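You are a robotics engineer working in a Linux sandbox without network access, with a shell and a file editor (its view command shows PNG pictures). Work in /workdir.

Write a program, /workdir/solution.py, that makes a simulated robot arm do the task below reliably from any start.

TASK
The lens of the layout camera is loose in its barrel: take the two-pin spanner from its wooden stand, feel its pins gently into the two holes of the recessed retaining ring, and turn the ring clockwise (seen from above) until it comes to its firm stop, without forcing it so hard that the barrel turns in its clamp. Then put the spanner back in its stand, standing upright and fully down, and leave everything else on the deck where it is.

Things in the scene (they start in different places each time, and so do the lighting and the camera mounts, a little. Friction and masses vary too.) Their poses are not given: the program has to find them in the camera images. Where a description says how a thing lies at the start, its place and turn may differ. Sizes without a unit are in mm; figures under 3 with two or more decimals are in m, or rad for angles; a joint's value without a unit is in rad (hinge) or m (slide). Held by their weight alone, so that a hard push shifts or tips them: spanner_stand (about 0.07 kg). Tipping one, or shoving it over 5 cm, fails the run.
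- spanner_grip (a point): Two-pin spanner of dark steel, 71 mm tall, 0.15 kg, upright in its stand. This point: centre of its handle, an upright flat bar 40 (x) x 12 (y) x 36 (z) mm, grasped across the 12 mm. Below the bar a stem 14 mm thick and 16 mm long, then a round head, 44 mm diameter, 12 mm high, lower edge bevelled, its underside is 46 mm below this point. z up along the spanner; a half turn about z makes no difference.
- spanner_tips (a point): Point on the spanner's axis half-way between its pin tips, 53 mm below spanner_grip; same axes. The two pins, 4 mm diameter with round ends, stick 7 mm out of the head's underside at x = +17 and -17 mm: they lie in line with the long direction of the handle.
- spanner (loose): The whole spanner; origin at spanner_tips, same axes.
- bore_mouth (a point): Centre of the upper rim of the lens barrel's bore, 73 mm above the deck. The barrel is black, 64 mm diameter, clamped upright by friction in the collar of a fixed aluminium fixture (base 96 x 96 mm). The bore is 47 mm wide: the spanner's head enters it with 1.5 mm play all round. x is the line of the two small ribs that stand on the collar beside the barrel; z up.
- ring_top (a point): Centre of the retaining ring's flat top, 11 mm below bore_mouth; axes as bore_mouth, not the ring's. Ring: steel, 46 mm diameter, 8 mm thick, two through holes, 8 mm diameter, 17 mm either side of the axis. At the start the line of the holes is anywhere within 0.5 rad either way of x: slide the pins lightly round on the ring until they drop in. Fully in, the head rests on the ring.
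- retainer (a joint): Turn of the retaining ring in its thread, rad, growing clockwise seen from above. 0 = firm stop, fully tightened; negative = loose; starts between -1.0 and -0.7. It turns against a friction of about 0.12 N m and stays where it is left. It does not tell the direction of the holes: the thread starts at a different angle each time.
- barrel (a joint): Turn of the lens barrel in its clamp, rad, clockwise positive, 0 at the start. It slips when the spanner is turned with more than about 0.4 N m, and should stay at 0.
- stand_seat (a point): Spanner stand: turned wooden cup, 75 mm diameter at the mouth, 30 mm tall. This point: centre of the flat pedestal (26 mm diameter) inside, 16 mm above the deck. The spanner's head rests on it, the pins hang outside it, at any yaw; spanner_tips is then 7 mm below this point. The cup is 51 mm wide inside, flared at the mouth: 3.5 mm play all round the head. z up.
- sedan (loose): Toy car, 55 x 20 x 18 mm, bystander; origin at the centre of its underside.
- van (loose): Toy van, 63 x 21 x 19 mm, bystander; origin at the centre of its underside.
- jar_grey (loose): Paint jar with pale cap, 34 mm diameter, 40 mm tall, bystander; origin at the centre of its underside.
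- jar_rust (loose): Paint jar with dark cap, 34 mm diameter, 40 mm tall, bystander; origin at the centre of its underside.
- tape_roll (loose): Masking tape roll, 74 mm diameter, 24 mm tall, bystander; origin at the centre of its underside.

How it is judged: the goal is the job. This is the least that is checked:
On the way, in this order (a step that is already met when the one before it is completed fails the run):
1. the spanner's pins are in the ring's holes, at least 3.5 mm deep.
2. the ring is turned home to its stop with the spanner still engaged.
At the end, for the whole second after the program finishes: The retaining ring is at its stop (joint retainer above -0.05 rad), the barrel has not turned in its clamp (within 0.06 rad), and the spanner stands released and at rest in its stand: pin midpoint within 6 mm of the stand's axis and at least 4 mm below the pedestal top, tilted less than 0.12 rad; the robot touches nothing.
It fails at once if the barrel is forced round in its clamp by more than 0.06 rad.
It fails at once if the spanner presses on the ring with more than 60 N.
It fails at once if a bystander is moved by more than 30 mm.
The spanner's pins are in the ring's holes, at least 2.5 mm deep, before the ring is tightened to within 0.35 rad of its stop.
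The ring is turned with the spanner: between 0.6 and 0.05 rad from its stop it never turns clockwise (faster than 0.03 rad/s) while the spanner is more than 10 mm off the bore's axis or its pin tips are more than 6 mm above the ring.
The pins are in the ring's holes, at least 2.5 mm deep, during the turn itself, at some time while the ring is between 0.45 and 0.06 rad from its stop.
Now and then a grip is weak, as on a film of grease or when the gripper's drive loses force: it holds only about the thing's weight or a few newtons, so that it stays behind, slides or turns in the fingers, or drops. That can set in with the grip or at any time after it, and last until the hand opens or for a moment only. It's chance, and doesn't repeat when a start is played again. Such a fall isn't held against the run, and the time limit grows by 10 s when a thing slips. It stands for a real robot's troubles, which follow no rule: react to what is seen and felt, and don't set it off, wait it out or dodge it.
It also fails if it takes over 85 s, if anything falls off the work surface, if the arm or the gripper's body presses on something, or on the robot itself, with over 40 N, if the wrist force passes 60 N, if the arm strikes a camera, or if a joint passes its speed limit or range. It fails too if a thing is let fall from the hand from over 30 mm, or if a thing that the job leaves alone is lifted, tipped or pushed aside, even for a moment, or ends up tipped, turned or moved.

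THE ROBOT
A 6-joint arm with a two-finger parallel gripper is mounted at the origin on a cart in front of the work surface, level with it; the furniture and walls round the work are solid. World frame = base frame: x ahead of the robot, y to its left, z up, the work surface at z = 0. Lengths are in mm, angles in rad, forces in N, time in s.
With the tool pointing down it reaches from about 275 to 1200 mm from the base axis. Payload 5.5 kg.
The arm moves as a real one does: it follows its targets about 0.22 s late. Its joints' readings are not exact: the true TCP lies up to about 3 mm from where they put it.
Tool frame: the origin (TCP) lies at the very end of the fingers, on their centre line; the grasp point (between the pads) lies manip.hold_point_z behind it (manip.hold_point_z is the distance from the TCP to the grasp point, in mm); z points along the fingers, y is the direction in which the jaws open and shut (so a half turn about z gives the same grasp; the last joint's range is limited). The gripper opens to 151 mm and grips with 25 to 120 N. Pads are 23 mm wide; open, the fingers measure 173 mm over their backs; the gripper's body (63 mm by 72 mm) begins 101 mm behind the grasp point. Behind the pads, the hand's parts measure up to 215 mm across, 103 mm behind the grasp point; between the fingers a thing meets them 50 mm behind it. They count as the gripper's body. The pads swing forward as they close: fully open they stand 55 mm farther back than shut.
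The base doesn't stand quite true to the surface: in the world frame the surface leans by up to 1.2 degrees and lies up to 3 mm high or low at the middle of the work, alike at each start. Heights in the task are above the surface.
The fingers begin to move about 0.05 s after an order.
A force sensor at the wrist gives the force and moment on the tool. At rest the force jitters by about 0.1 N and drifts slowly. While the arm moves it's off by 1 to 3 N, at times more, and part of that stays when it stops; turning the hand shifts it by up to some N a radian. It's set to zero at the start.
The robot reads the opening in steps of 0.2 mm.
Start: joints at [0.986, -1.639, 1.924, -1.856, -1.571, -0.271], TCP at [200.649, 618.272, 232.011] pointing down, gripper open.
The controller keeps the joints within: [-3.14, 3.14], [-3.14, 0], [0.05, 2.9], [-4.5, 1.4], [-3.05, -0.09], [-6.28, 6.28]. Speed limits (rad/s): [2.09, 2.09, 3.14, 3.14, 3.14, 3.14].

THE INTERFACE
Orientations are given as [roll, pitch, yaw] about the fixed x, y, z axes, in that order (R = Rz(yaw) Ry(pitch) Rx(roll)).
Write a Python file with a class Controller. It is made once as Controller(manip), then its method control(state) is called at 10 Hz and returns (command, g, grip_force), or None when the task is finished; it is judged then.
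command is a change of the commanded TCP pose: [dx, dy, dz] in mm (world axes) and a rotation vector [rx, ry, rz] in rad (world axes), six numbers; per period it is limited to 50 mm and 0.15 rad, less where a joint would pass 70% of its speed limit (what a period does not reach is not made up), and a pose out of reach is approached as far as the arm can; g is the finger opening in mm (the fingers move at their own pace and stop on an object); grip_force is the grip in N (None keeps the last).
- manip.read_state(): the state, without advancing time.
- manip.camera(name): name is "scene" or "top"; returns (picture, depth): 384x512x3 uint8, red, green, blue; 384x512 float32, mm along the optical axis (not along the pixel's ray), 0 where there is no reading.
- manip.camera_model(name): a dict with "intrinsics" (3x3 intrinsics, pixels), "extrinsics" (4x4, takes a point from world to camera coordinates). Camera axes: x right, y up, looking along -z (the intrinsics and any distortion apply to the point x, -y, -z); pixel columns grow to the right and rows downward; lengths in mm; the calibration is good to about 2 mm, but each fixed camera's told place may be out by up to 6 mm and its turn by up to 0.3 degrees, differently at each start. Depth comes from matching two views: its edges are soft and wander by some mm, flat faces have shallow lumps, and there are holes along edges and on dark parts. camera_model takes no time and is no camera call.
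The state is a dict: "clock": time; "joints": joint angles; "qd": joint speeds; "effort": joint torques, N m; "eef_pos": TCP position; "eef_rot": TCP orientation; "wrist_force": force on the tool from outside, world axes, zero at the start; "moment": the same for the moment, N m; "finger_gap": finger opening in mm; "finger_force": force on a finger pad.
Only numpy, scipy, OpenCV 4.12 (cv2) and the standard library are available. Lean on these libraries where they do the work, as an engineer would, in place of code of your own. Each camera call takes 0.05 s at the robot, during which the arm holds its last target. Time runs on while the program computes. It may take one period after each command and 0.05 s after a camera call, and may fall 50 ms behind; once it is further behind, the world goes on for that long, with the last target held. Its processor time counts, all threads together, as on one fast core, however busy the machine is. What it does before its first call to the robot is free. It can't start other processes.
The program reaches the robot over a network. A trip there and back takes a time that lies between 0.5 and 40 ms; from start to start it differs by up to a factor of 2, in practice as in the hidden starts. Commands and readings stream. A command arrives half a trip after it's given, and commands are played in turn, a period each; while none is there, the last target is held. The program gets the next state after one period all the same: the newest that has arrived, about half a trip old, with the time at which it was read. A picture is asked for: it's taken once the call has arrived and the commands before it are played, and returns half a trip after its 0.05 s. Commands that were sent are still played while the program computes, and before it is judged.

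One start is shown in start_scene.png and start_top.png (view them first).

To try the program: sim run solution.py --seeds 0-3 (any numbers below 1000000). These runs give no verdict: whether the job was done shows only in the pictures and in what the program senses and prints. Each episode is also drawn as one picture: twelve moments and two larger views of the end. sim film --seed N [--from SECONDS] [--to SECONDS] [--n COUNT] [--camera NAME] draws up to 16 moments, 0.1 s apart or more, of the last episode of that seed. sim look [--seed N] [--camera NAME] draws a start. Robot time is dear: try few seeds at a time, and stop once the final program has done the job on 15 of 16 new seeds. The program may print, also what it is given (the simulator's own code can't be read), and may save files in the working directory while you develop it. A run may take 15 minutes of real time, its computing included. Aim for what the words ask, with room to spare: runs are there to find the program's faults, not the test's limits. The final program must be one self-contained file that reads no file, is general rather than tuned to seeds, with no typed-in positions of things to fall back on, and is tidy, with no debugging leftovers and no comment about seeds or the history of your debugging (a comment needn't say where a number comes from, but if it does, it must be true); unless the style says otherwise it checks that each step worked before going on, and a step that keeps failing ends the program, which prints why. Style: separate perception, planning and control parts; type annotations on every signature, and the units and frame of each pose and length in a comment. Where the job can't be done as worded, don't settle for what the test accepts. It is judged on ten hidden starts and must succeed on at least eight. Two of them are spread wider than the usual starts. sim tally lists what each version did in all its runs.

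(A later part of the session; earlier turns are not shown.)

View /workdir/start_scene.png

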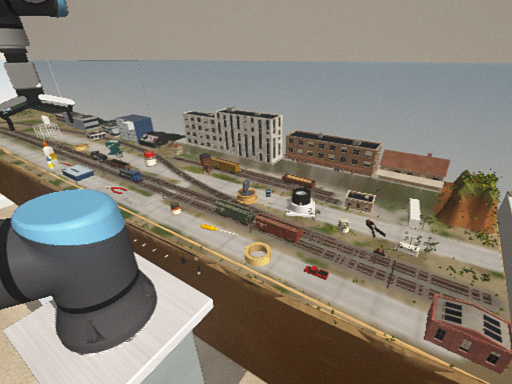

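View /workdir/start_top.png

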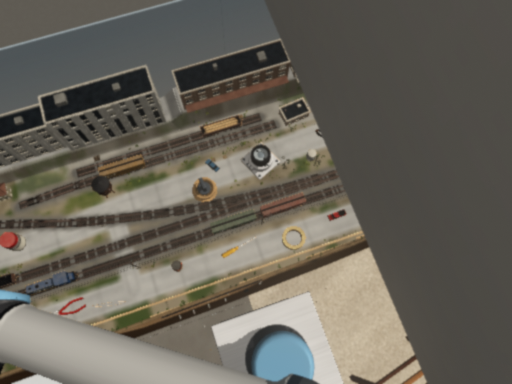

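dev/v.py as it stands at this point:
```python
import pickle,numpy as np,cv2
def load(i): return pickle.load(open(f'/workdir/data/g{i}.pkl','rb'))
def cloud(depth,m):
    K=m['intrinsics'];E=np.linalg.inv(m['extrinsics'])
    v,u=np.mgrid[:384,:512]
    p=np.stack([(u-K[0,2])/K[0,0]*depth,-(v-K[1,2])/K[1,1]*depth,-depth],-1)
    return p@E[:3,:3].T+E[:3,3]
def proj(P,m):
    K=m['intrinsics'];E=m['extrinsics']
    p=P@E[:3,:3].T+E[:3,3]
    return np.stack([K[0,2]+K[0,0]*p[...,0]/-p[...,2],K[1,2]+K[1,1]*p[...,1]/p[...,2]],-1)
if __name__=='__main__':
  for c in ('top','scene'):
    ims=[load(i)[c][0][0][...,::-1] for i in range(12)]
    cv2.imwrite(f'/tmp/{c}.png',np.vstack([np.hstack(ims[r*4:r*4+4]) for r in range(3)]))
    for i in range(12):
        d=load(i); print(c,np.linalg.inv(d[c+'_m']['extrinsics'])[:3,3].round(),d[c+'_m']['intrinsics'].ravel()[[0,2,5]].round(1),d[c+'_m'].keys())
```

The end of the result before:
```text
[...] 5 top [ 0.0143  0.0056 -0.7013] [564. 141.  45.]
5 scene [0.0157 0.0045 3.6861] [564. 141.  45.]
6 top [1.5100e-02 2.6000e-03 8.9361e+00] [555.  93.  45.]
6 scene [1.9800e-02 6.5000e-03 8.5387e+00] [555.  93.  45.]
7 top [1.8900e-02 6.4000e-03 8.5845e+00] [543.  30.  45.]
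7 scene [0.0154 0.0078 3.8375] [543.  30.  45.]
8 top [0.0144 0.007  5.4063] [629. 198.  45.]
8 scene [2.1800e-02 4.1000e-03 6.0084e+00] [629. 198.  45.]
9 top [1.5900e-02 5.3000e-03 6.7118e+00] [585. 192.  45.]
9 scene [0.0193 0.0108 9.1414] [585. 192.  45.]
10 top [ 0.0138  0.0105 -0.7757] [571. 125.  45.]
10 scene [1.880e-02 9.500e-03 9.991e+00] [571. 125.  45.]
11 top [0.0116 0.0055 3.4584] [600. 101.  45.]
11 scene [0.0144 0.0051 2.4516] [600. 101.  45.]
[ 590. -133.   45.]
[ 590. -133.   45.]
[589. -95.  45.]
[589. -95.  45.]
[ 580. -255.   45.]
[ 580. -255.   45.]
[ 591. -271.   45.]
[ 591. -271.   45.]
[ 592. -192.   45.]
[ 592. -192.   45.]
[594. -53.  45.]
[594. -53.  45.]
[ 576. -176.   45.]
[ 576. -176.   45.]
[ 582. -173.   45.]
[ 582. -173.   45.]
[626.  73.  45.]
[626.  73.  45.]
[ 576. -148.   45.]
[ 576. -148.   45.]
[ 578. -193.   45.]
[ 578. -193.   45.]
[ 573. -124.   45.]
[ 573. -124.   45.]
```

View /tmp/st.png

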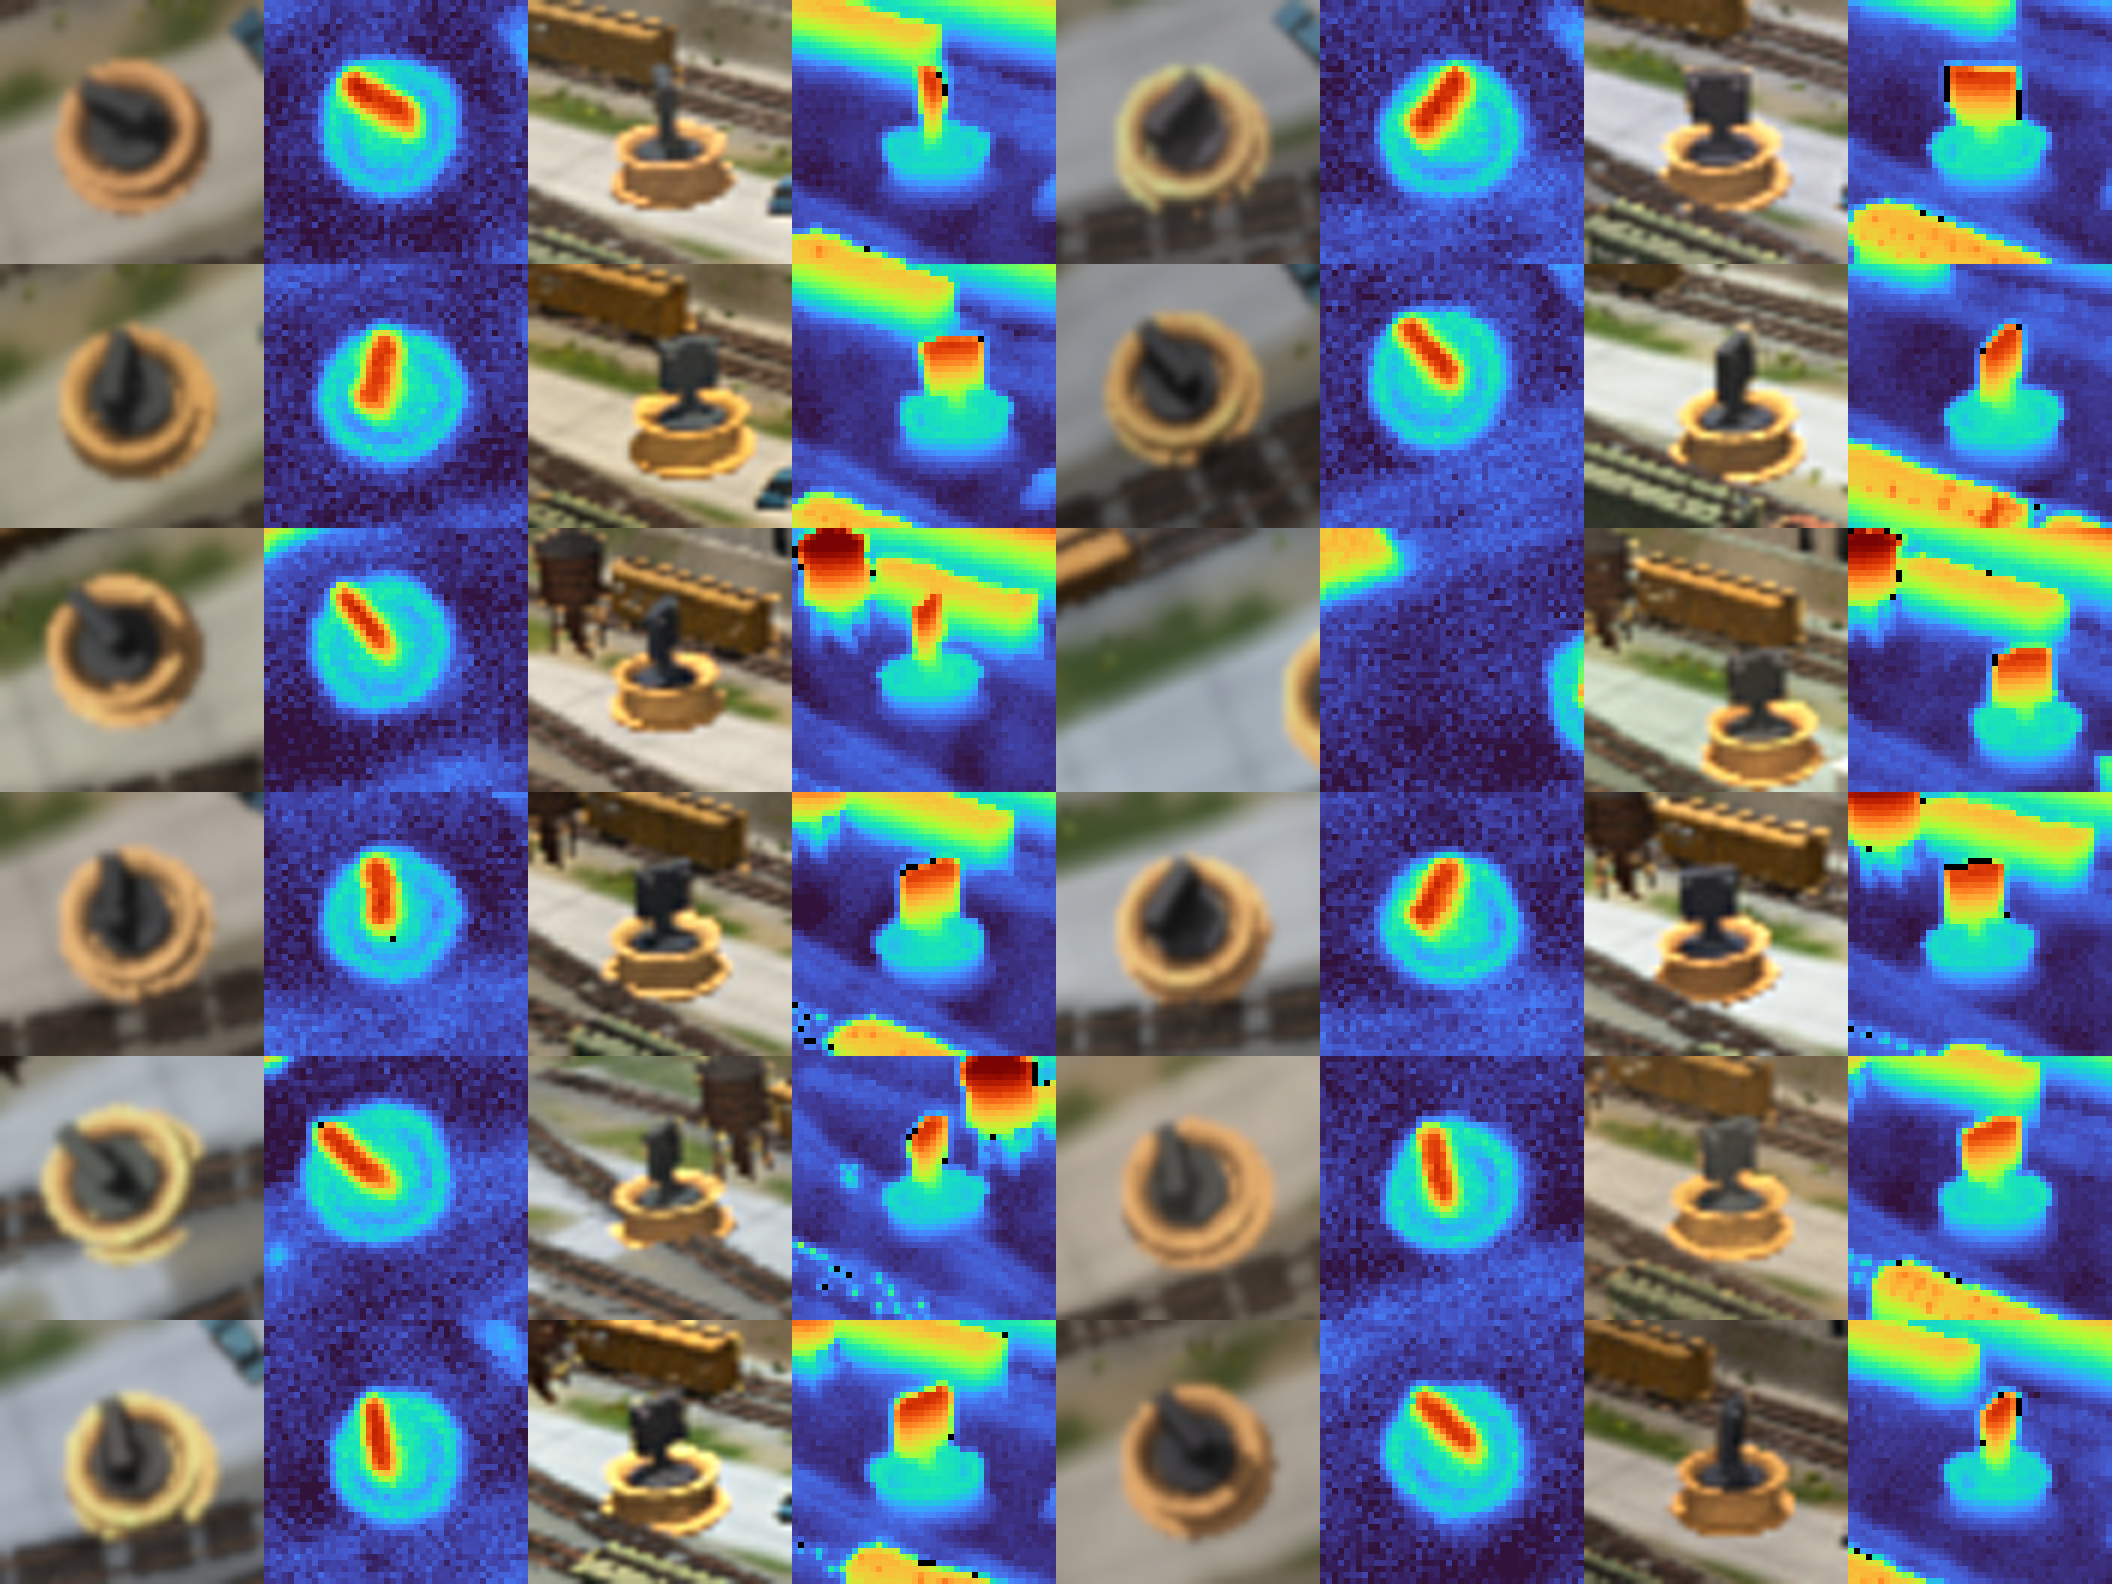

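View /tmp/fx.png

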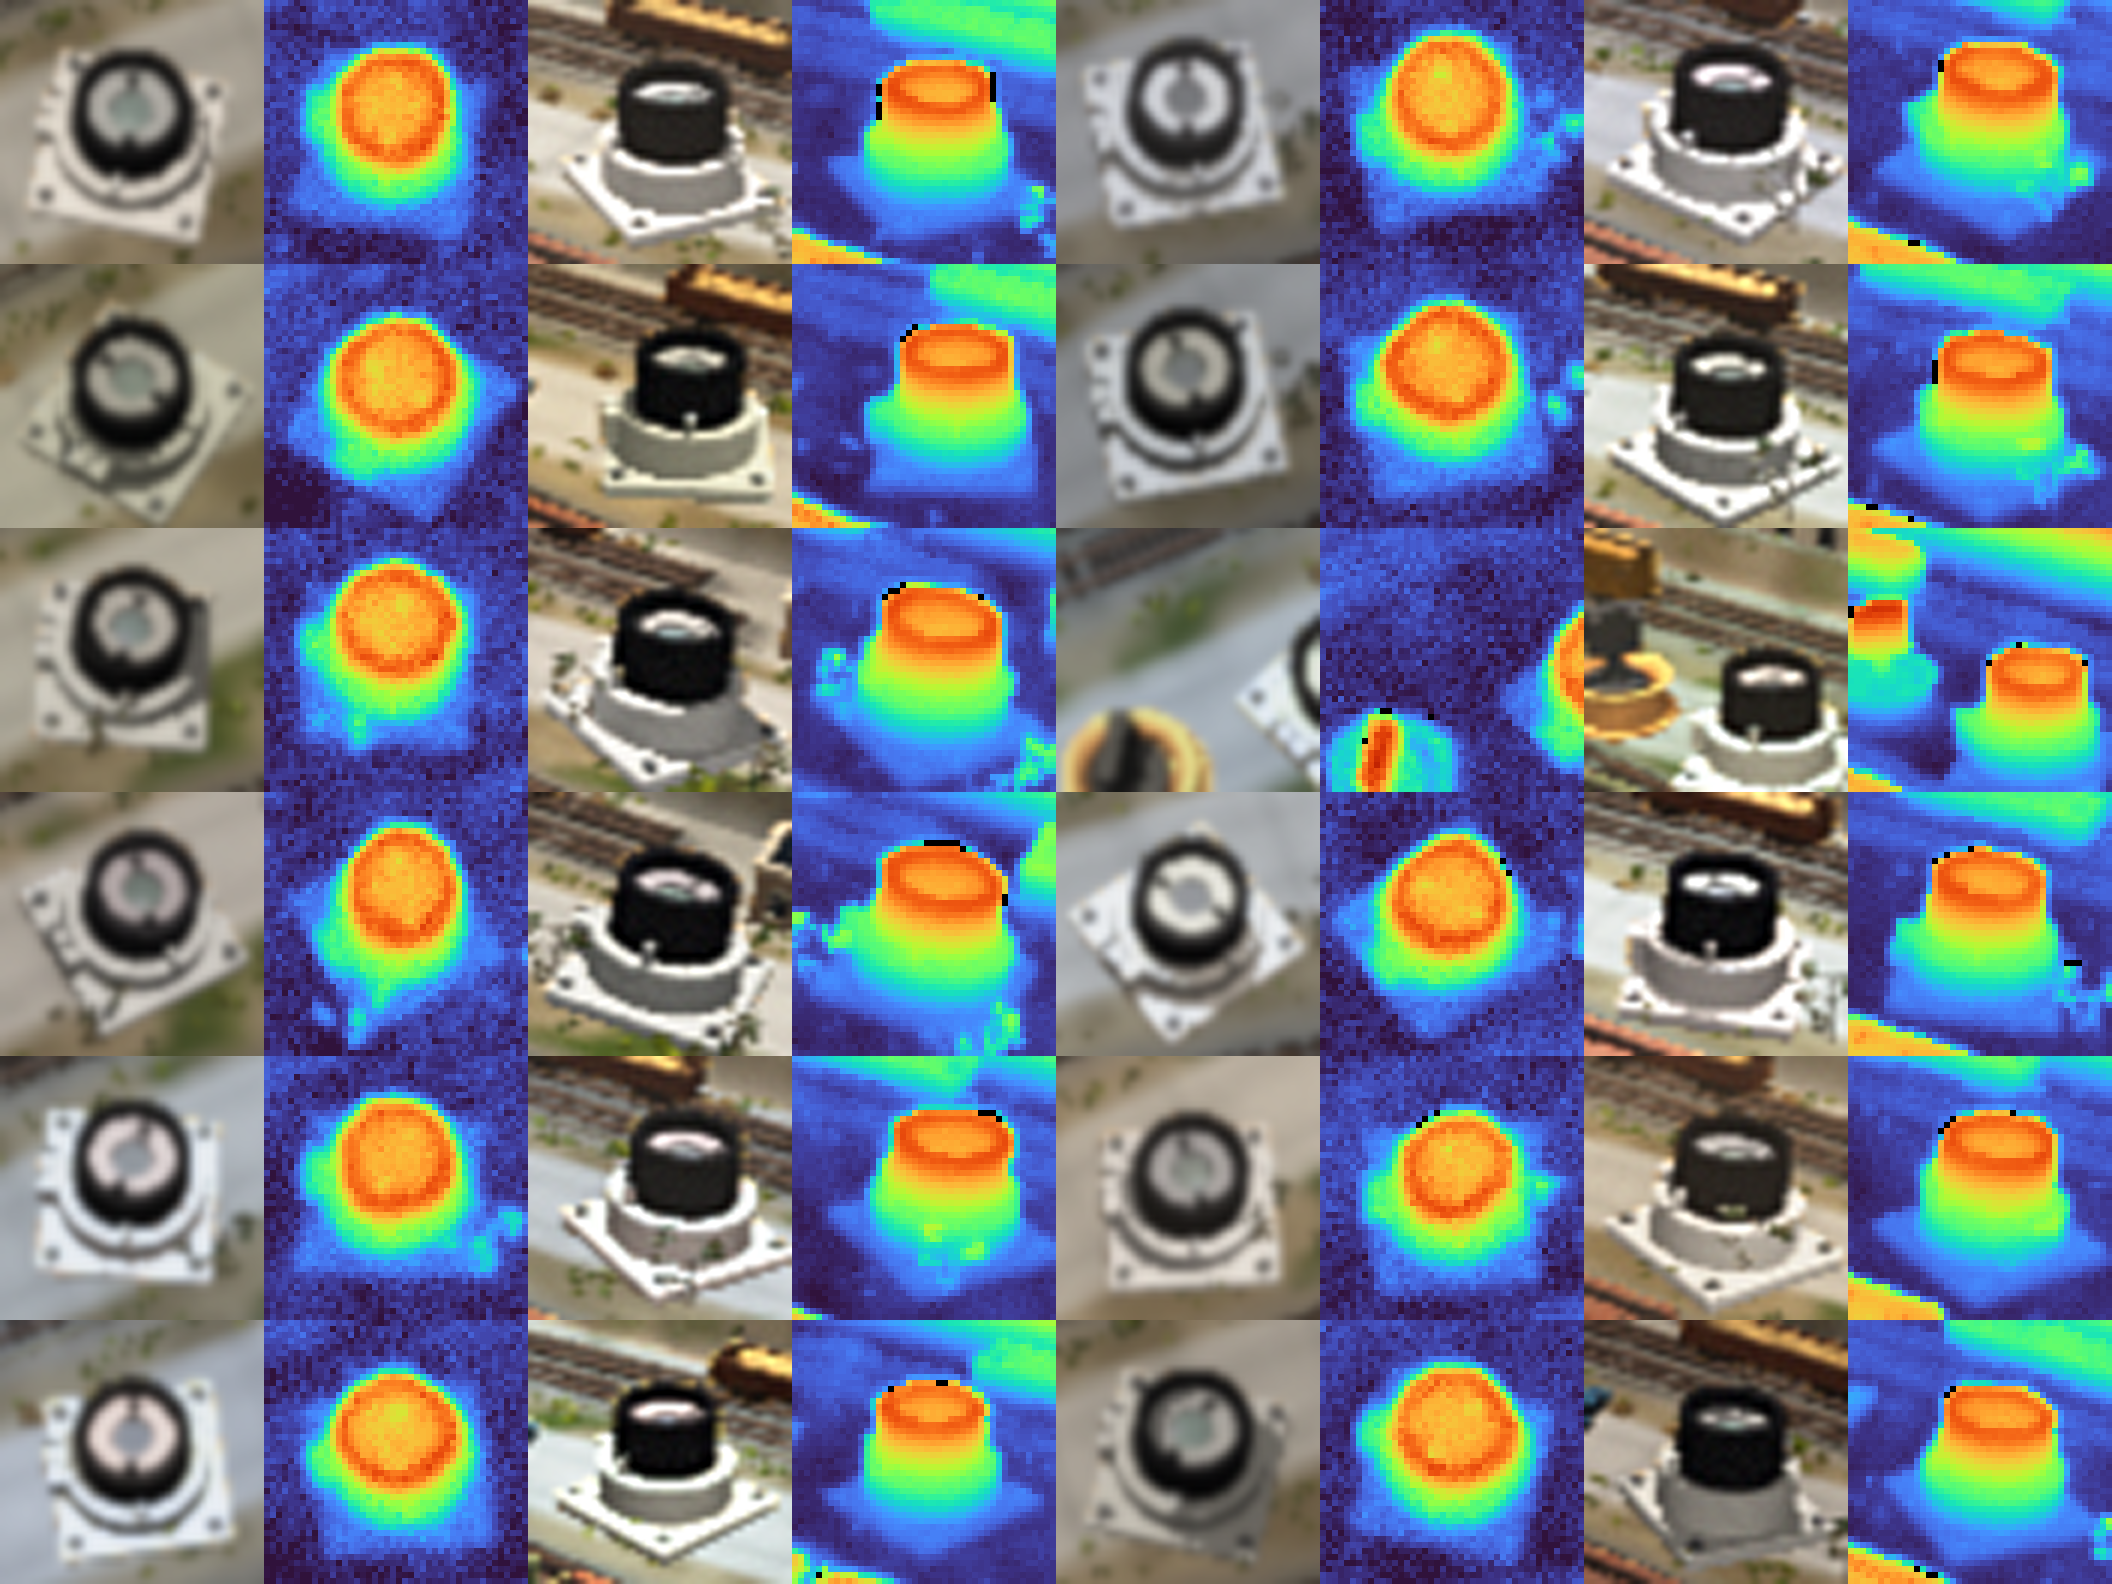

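```bash
cd /workdir; cat > dev/hand.py <<'E'
import numpy as np, pickle
from scipy.spatial.transform import Rotation as R
class Controller:
    def __init__(s, m):
        s.m=m; s.g=s.run(); s.log=[]; s.pics=[]
    def control(s, st):
        s.st=st; s.log.append(st)
        return next(s.g,None)
    def move(s,p,yaw,g,T):
        Rt=R.from_euler('xyz',[np.pi,0,yaw]); dp=np.array(p)-s.p; dr=(Rt*s.R.inv()).as_rotvec(); n=int(T*10)
        u=np.linspace(0,1,n+1); u=np.diff(u*u*(3-2*u))
        for k in u: yield np.r_[dp*k,dr*k],g,40
        s.p=np.array(p,float); s.R=Rt
        for k in range(7): yield np.zeros(6),g,40
        d={'st':s.st}
        for c in ('scene','top'):
            d[c]=[s.m.camera(c) for _ in range(2)]; d[c+'_m']=s.m.camera_model(c)
        s.pics.append(d); print(s.st['clock'],s.st['eef_pos']-s.p,s.st['joints'].round(2),s.st['wrist_force'].round(2),s.st['moment'].round(3),s.st['finger_gap'],s.st['finger_force'])
    def run(s):
        s.p=s.st['eef_pos'].copy(); s.R=R.from_euler('xyz',s.st['eef_rot'])
        yield from s.move([600,116,200],0.7,0,3)
        yield from s.move([600,116,110],0.7,0,1)
        yield from s.move([600,116,110],0.7,40,.2)
        yield from s.move([600,116,110],-.85,0,2)
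        yield from s.move([600,116,110],-.85,40,.2)
        yield from s.move([590,-133,110],0.7,0,2)
        pickle.dump((s.pics,s.log),open('/workdir/data/hand.pkl','wb'))
E
sim run dev/hand.py --seeds 0; cat > dev/v4.py <<'E'
from v import *
pics,log=pickle.load(open('/workdir/data/hand.pkl','rb'))
rows=[]
for d in pics:
    col=[cv2.resize(d['top'][0][0][...,::-1],(480,360))]
    for c in ('top','scene'):
        X=d['st']['eef_pos']; u,v=proj(X,d[c+'_m']); uu,vv=int(u),int(v)-10
        rgb=d[c][0][0][...,::-1]; dep=d[c][0][1]; E=d[c+'_m']['extrinsics']; z0=-(E[2,:3]@X+E[2,3])
        im=cv2.applyColorMap(np.clip((dep-z0)*1.5+128,0,255).astype(np.uint8),cv2.COLORMAP_TURBO); im[dep==0]=0
        r=30
        for a in (rgb,im):
            a=cv2.resize(a[vv-r:vv+r,uu-r:uu+r],None,fx=6,fy=6,interpolation=0); cv2.circle(a,(int((u-uu+r+.5)*6),int((v-vv+r+.5)*6)),3,(255,0,255),-1); col.append(a)
    rows.append(np.hstack(col))
cv2.imwrite('/tmp/a.png',np.vstack(rows))
E
cd dev; python3 v4.py; ls ../pics
```

View /tmp/a.png

```text
seed 0: ran (15.9 s)
  peaks (forces smoothed over 0.04 s; joint_speed as a share of its limit): {'wrist_N': 0.69, 'joint_speed': 0.46}
  printed:
    3.6833 [-0.03840542  0.0426044  -0.00096823] [-0.1  -1.69  2.03 -1.91 -1.57 -0.8 ] [ 0.09  0.08 -0.09] [ 0.012 -0.005  0.002] -0.0 0.0
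    5.7167 [-0.00602488  0.01010989  0.05512816] [-0.1  -1.62  2.14 -2.09 -1.57 -0.8 ] [ 0.28 -0.09 -0.1 ] [ 0.009 -0.008  0.007] -0.0 0.0
    6.95 [-0.00446914  0.0154426   0.00433534] [-0.1  -1.62  2.14 -2.09 -1.57 -0.8 ] [ 0.26 -0.08  0.03] [ 0.02  -0.021 -0.014] 39.936 0.0
    9.9833 [0.00183972 0.00475037 0.00949146] [-0.1  -1.62  2.14 -2.09 -1.57  0.75] [ 0.3  -1.18  0.12] [-0.033 -0.019 -0.019] 0.0 0.0
    11.2167 [-0.0056214   0.01548824  0.00207211] [-0.1  -1.62  2.14 -2.09 -1.57  0.75] [ 0.22 -1.15 -0.07] [-0.033 -0.016 -0.024] 39.936 0.0
    14.25 [-0.00088959  0.04746567  0.00242568] [-0.51 -1.63  2.15 -2.09 -1.57 -1.21] [0.16 0.06 0.06] [ 0.015 -0.01   0.008] 0.0 0.0
seed 0 drawn, picture: /workdir/pics/film_13_0.png
1 run
film_13_0.png
```

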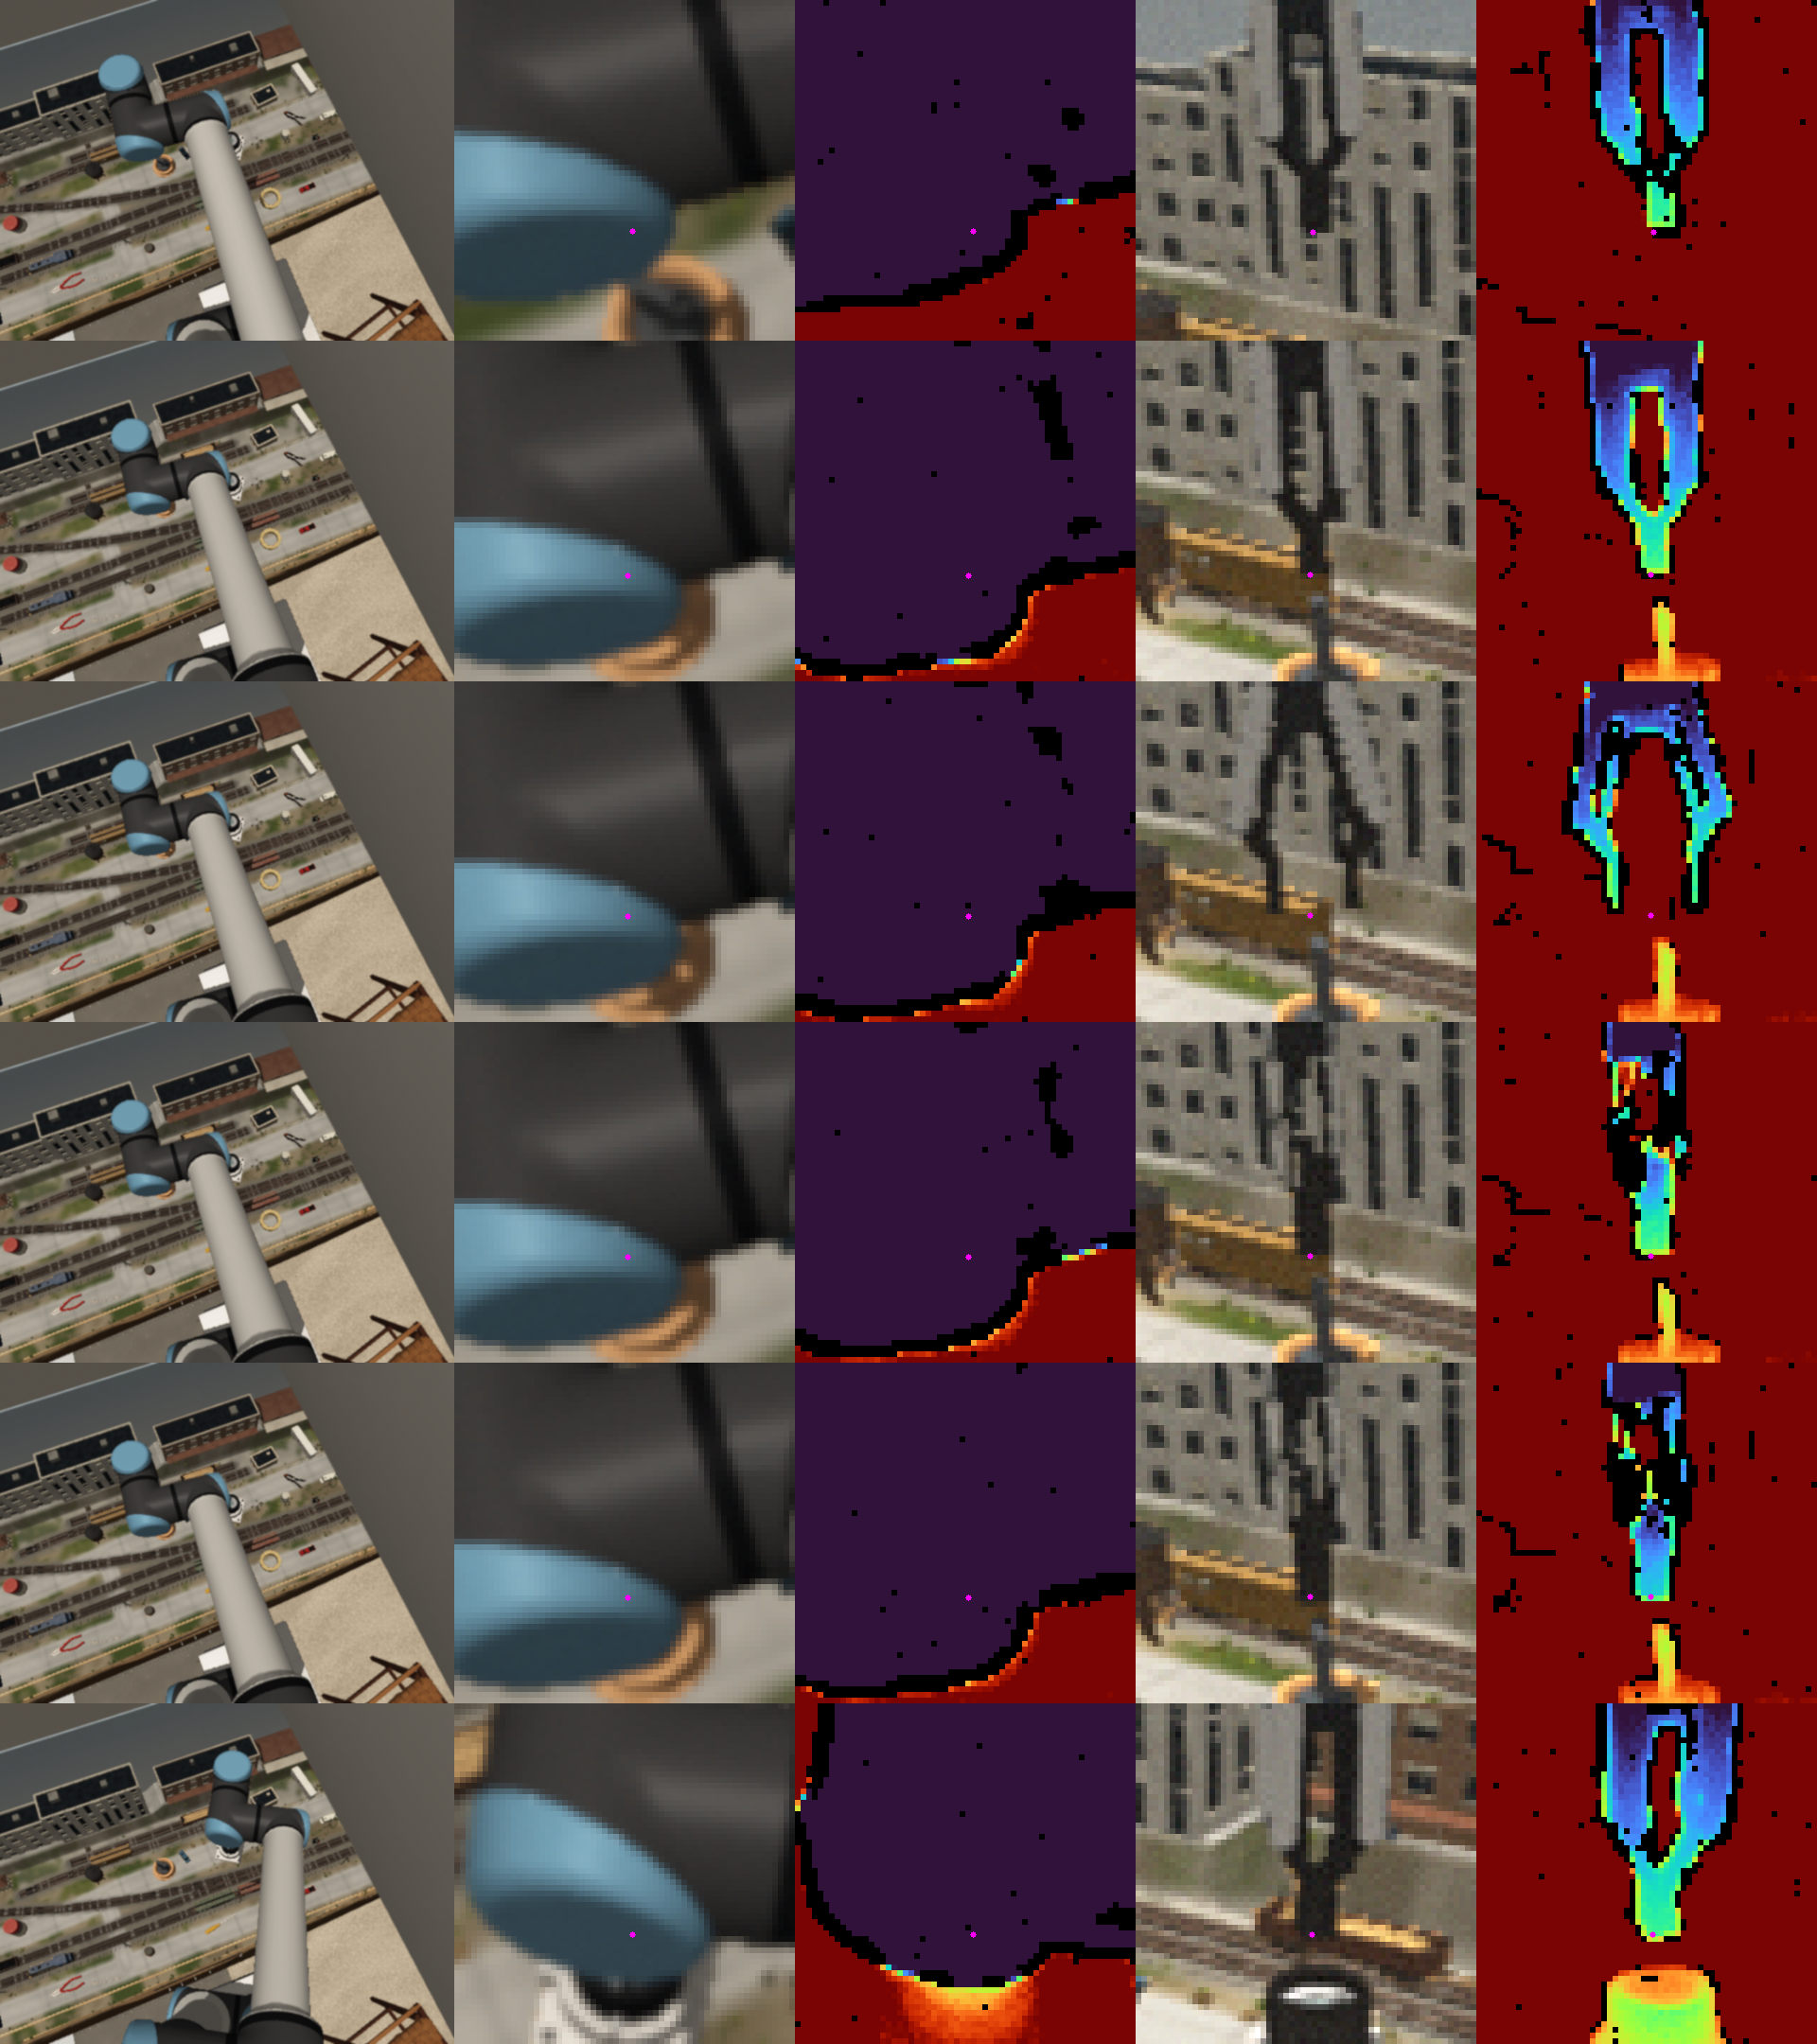

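View /workdir/pics/film_13_0.png

```bash
cd /workdir/dev; sim film --help; python3 -c "
import pickle,numpy as np
np.set_printoptions(suppress=True,linewidth=200,precision=3)
p,l=pickle.load(open('../data/hand.pkl','rb'))
for s in l[:100]: print('%.2f'%s['clock'],s['eef_pos'].round(1),s['eef_rot'][2].round(3),s['wrist_force'].round(2),s['moment'],s['finger_gap'],s['finger_force'])"
```

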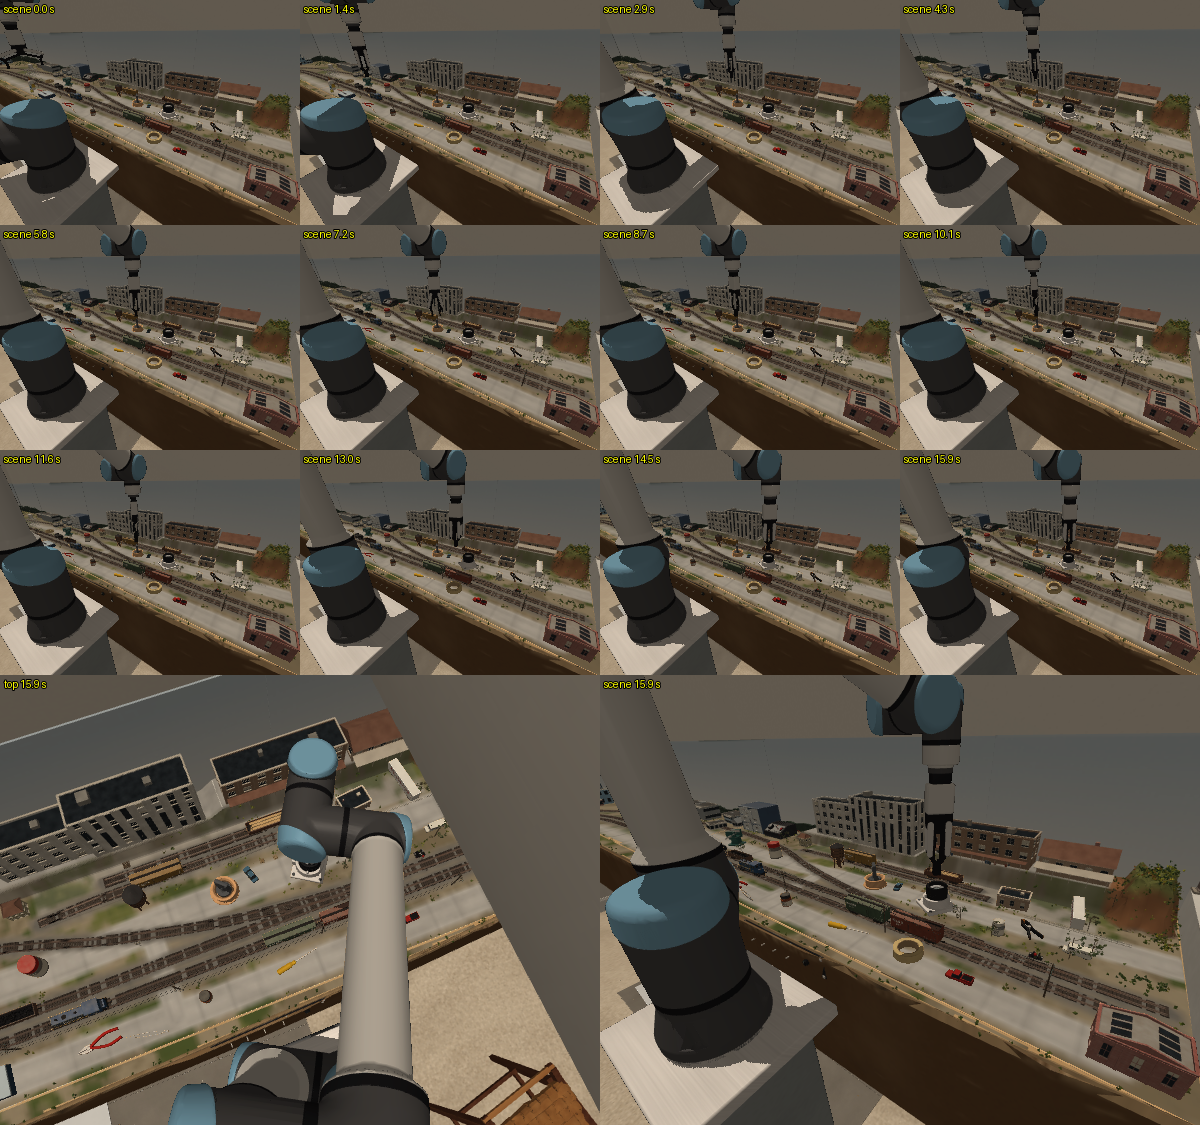

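```text
usage: sim film [-h] [--seed SEED] [--from START] [--to STOP] [--n N]
                [--camera CAMERA]

options:
  -h, --help       show this help message and exit
  --seed SEED
  --from START
  --to STOP
  --n N
  --camera CAMERA
0.00 [200.6 618.3 232. ] 1.257 [0. 0. 0.] [-0.    -0.001  0.001] 150.72 0.0
0.08 [200.7 618.3 232. ] 1.257 [-0.    0.08  0.31] [ 0.038 -0.019  0.007] 149.568 0.0
0.18 [201.  617.9 232. ] 1.257 [-0.35  0.52  0.18] [ 0.063  0.048 -0.003] 138.816 0.0
0.28 [202.3 616.2 231.9] 1.255 [-0.25 -0.08 -0.11] [ 0.065  0.065 -0.009] 124.224 0.0
0.38 [205.4 612.3 231.6] 1.25 [-1.01  0.71  0.46] [0.104 0.069 0.003] 106.56 0.0
0.48 [210.6 605.9 231.2] 1.243 [-0.23  0.53 -0.26] [0.103 0.064 0.001] 86.20800000000001 0.0
0.58 [217.9 596.9 230.7] 1.233 [-1.57  0.72 -0.74] [ 0.103  0.075 -0.01 ] 69.888 0.0
0.68 [227.2 585.4 230. ] 1.221 [-1.48  0.92 -0.03] [0.079 0.063 0.005] 53.760000000000005 0.0
0.78 [238.2 571.6 229.1] 1.205 [-1.28  0.54  0.1 ] [ 0.083  0.071 -0.008] 37.824000000000005 0.0
0.88 [251.1 555.8 228.2] 1.188 [-0.97 -0.05 -0.54] [0.061 0.055 0.01 ] 21.888 0.0
0.98 [265.4 538.1 227.1] 1.168 [-0.94 -0.11 -0.89] [ 0.06   0.04  -0.009] 5.760000000000001 0.0
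1.08 [281.  518.7 225.8] 1.146 [-0.42  1.33  0.38] [ 0.047  0.035 -0.   ] 0.0 0.0
1.18 [297.8 497.9 224.5] 1.123 [ 0.09 -0.06  0.03] [ 0.049  0.03  -0.001] 0.0 0.0
1.28 [315.5 475.8 223.1] 1.099 [-1.09  0.4   0.22] [0.043 0.023 0.003] 0.0 0.0
1.38 [334.  452.8 221.7] 1.073 [0.45 1.47 0.17] [ 0.039  0.01  -0.002] -0.0 0.0
1.48 [353.1 429.  220.1] 1.046 [0.33 0.54 0.44] [0.022 0.026 0.002] 0.0 0.0
1.58 [372.6 404.7 218.5] 1.019 [-0.15  0.86  0.33] [0.022 0.003 0.003] 0.0 0.0
1.68 [392.3 380.  216.9] 0.992 [-0.2  -0.05 -0.35] [0.01  0.011 0.007] 0.0 0.0
1.78 [412.  355.2 215.2] 0.964 [-1.35  0.6  -0.49] [ 0.014 -0.003  0.006] 0.0 0.0
1.88 [431.7 330.4 213.7] 0.937 [ 0.59 -0.23 -0.35] [ 0.006 -0.024 -0.003] 0.0 0.0
1.98 [451.1 306.1 212.1] 0.91 [ 0.15 -0.45  0.04] [-0.012 -0.019  0.009] -0.0 0.0
2.08 [469.9 282.2 210.5] 0.883 [ 0.07 -0.23 -0.22] [-0.028 -0.037 -0.012] 0.0 0.0
2.18 [488.2 259.1 209.1] 0.857 [-0.59  0.02 -0.5 ] [-0.036 -0.034  0.011] 0.0 0.0
2.28 [505.7 236.9 207.7] 0.833 [1.11 0.68 0.35] [-0.034 -0.055  0.   ] 0.0 0.0
2.38 [522.1 216.  206.4] 0.81 [-0.1  -0.85 -0.62] [-0.038 -0.043 -0.012] 0.0 0.0
2.48 [537.4 196.5 205.2] 0.788 [ 0.05 -0.52 -0.33] [-0.061 -0.056  0.004] 0.0 0.0
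2.58 [551.4 178.6 204.1] 0.769 [ 0.21 -0.41  0.11] [-0.04  -0.077 -0.001] 0.0 0.0
2.68 [563.9 162.7 203. ] 0.751 [ 0.4  -0.36 -0.63] [-0.066 -0.069 -0.007] 0.0 0.0
2.78 [574.6 148.8 202.2] 0.736 [ 1.47 -0.4  -1.16] [-0.071 -0.067  0.005] 0.0 0.0
2.88 [583.6 137.3 201.4] 0.723 [ 0.72 -1.17  0.05] [-0.086 -0.075 -0.007] 0.0 0.0
2.98 [590.5 128.4 200.9] 0.713 [ 0.64 -1.08  0.14] [-0.088 -0.08  -0.011] 0.0 0.0
3.08 [595.2 122.3 200.4] 0.707 [ 0.97 -0.02  0.15] [-0.065 -0.076 -0.013] 0.0 0.0
3.18 [597.8 118.9 200.2] 0.703 [ 0.45 -0.59 -0.3 ] [-0.045 -0.06   0.002] 0.0 0.0
3.28 [599.1 117.2 200.1] 0.701 [ 0.37 -0.25 -0.02] [-0.014 -0.03   0.008] 0.0 0.0
3.38 [599.6 116.5 200. ] 0.701 [ 0.19 -0.19 -0.21] [-0.006 -0.036  0.006] 0.0 0.0
3.48 [599.8 116.2 200. ] 0.7 [ 0.06  0.02 -0.01] [ 0.003 -0.015 -0.01 ] 0.0 0.0
3.58 [599.9 116.1 200. ] 0.7 [ 0.08 -0.05 -0.03] [ 0.021 -0.005 -0.001] 0.0 0.0
3.68 [600. 116. 200.] 0.7 [ 0.09  0.08 -0.09] [ 0.012 -0.005  0.002] -0.0 0.0
4.12 [600. 116. 200.] 0.7 [ 0.1  -0.09 -0.03] [0.025 0.002 0.008] -0.0 0.0
4.22 [600.1 116.  199.5] 0.7 [ 0.32 -0.12  0.42] [ 0.018 -0.02  -0.006] 0.0 0.0
4.32 [600.1 116.  197. ] 0.7 [ 0.26 -0.01  0.44] [ 0.02  -0.013 -0.001] -0.0 0.0
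4.42 [600.2 116.  191.6] 0.7 [-0.22  0.16  0.63] [ 0.01  -0.026 -0.   ] 0.0 0.0
4.52 [600.3 116.  183.3] 0.7 [ 0.34 -0.04  0.14] [ 0.009 -0.008 -0.017] 0.0 0.0
4.62 [600.2 116.  172.6] 0.7 [ 0.22 -0.37  0.16] [ 0.012 -0.001  0.005] 0.0 0.0
4.72 [600.3 116.  160.5] 0.7 [ 0.09 -0.48  0.17] [ 0.012 -0.016 -0.001] -0.0 0.0
4.82 [600.3 116.  148. ] 0.7 [ 0.39 -0.3  -0.4 ] [ 0.015 -0.021 -0.006] 0.0 0.0
4.92 [600.2 116.  136. ] 0.7 [ 0.62 -0.12 -0.1 ] [ 0.019 -0.037  0.011] 0.0 0.0
5.02 [600.1 116.  125.7] 0.7 [ 0.63 -0.48 -0.64] [ 0.023 -0.011 -0.005] 0.0 0.0
5.12 [600.  116.  118.1] 0.7 [-0.2  -0.1  -0.83] [ 0.023 -0.011 -0.002] 0.0 0.0
5.22 [599.9 116.  113.6] 0.7 [ 0.57 -0.46 -0.31] [ 0.014 -0.029 -0.003] 0.0 0.0
5.32 [599.9 116.  111.5] 0.7 [ 0.4  -0.15 -0.55] [ 0.02  -0.025  0.004] -0.0 0.0
5.42 [599.9 116.  110.6] 0.7 [ 0.25  0.02 -0.26] [ 0.008 -0.019 -0.008] 0.0 0.0
5.52 [600.  116.  110.3] 0.7 [ 0.19 -0.26  0.07] [ 0.013 -0.022  0.002] 0.0 0.0
5.62 [600.  116.  110.1] 0.7 [ 0.21 -0.08  0.07] [ 0.013 -0.023  0.005] -0.0 0.0
5.72 [600.  116.  110.1] 0.7 [ 0.28 -0.09 -0.1 ] [ 0.009 -0.008  0.007] -0.0 0.0
6.15 [600. 116. 110.] 0.7 [ 0.37 -0.17 -0.06] [ 0.02  -0.019  0.   ] 1.536 0.0
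6.25 [600. 116. 110.] 0.7 [ 0.25 -0.11  0.05] [ 0.02  -0.011 -0.008] 16.896 0.0
6.35 [600. 116. 110.] 0.7 [ 0.31 -0.1   0.06] [ 0.02  -0.017  0.003] 33.024 0.0
6.45 [600. 116. 110.] 0.7 [ 0.26 -0.1  -0.04] [ 0.008 -0.013 -0.006] 39.936 0.0
6.55 [600. 116. 110.] 0.7 [ 0.32 -0.15 -0.02] [ 0.012 -0.024 -0.007] 39.936 0.0
6.65 [600. 116. 110.] 0.7 [ 0.27 -0.13 -0.09] [ 0.009 -0.029  0.004] 39.936 0.0
6.75 [600. 116. 110.] 0.7 [ 0.38 -0.08  0.08] [ 0.01  -0.012 -0.005] 39.936 0.0
6.85 [600. 116. 110.] 0.7 [ 0.38 -0.16  0.05] [ 0.008 -0.019 -0.006] 39.936 0.0
6.95 [600. 116. 110.] 0.7 [ 0.26 -0.08  0.03] [ 0.02  -0.021 -0.014] 39.936 0.0
7.38 [600. 116. 110.] 0.7 [ 0.37 -0.24 -0.02] [-0.    -0.014  0.005] 38.592 0.0
7.48 [600. 116. 110.] 0.697 [ 0.42 -0.07 -0.19] [ 0.023 -0.032 -0.017] 23.040000000000003 0.0
7.58 [600. 116. 110.] 0.685 [ 0.62 -0.03 -0.19] [ 0.021 -0.011  0.   ] 7.104 0.0
7.68 [600. 116. 110.] 0.659 [-0.1  -0.12  0.1 ] [ 0.013 -0.006 -0.004] 0.0 0.0
7.78 [600. 116. 110.] 0.617 [ 0.52  0.25 -0.13] [ 0.003 -0.008  0.002] 0.0 0.0
7.88 [600. 116. 110.] 0.558 [0.38 0.13 0.51] [ 0.006 -0.013  0.009] 0.0 0.0
7.98 [600. 116. 110.] 0.486 [-0.2  -0.43  0.01] [-0.001 -0.032  0.012] 0.0 0.0
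8.08 [600. 116. 110.] 0.4 [0.47 0.11 0.2 ] [-0.001 -0.011 -0.005] 0.0 0.0
8.18 [600. 116. 110.] 0.305 [0.3  0.09 0.11] [ 0.002 -0.024 -0.002] 0.0 0.0
8.28 [600. 116. 110.] 0.201 [ 0.81 -0.3  -0.2 ] [-0.01  -0.014  0.004] 0.0 0.0
8.38 [600. 116. 110.] 0.092 [ 0.11 -0.69  0.54] [ 0.003 -0.005 -0.001] 0.0 0.0
8.48 [600. 116. 110.] -0.021 [ 0.24 -0.75  0.55] [ 0.009 -0.038  0.006] 0.0 0.0
8.58 [600. 116. 110.] -0.135 [ 0.53 -0.58 -0.56] [-0.007 -0.018 -0.012] 0.0 0.0
8.68 [600. 116. 110.] -0.248 [ 0.54 -1.11 -0.43] [-0.006 -0.026 -0.011] 0.0 0.0
8.78 [600. 116. 110.] -0.357 [ 1.44 -0.67  0.03] [-0.01  -0.028 -0.012] 0.0 0.0
8.88 [600. 116. 110.] -0.46 [ 0.29 -0.82 -0.29] [-0.007 -0.025 -0.006] 0.0 0.0
8.98 [600. 116. 110.] -0.555 [ 0.24 -1.14  0.54] [-0.011 -0.022 -0.028] -0.0 0.0
9.08 [600. 116. 110.] -0.64 [-0.18 -1.34  0.45] [-0.02  -0.011 -0.004] 0.0 0.0
9.18 [600. 116. 110.] -0.712 [ 0.41 -1.2   0.15] [-0.02  -0.012 -0.016] -0.0 0.0
9.28 [600. 116. 110.] -0.769 [ 0.49 -1.11  0.08] [-0.019 -0.02  -0.018] -0.0 0.0
9.38 [600. 116. 110.] -0.808 [ 0.38 -1.08  0.08] [-0.021 -0.02  -0.013] -0.0 0.0
9.48 [600. 116. 110.] -0.831 [ 0.35 -1.14  0.12] [-0.023 -0.012 -0.013] 0.0 0.0
9.58 [600. 116. 110.] -0.842 [ 0.36 -1.09  0.05] [-0.028 -0.01  -0.01 ] -0.0 0.0
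9.68 [600. 116. 110.] -0.846 [ 0.35 -1.22  0.11] [-0.023 -0.004 -0.006] -0.0 0.0
9.78 [600. 116. 110.] -0.848 [ 0.28 -1.22  0.  ] [-0.026 -0.019 -0.014] -0.0 0.0
9.88 [600. 116. 110.] -0.849 [ 0.32 -1.26  0.01] [-0.022 -0.022 -0.003] 0.0 0.0
9.98 [600. 116. 110.] -0.85 [ 0.3  -1.18  0.12] [-0.033 -0.019 -0.019] 0.0 0.0
10.42 [600. 116. 110.] -0.85 [ 0.25 -1.26  0.18] [-0.018 -0.012 -0.021] 1.536 0.0
10.52 [600. 116. 110.] -0.85 [ 0.29 -1.17  0.13] [-0.02  -0.02  -0.001] 16.896 0.0
10.62 [600. 116. 110.] -0.85 [ 0.28 -1.21  0.25] [-0.034 -0.017 -0.011] 33.024 0.0
10.72 [600. 116. 110.] -0.85 [ 0.33 -1.2   0.18] [-0.025 -0.024 -0.021] 39.936 0.0
10.82 [600. 116. 110.] -0.85 [ 0.29 -1.19  0.08] [-0.036 -0.022 -0.015] 39.936 0.0
10.92 [600. 116. 110.] -0.85 [ 0.35 -1.22  0.1 ] [-0.024 -0.016 -0.009] 39.936 0.0
11.02 [600. 116. 110.] -0.85 [ 0.33 -1.23  0.12] [-0.024 -0.004 -0.02 ] 39.936 0.0
11.12 [600. 116. 110.] -0.85 [ 0.24 -1.24  0.12] [-0.03  -0.015 -0.012] 39.936 0.0
11.22 [600. 116. 110.] -0.85 [ 0.22 -1.15 -0.07] [-0.033 -0.016 -0.024] 39.936 0.0
```

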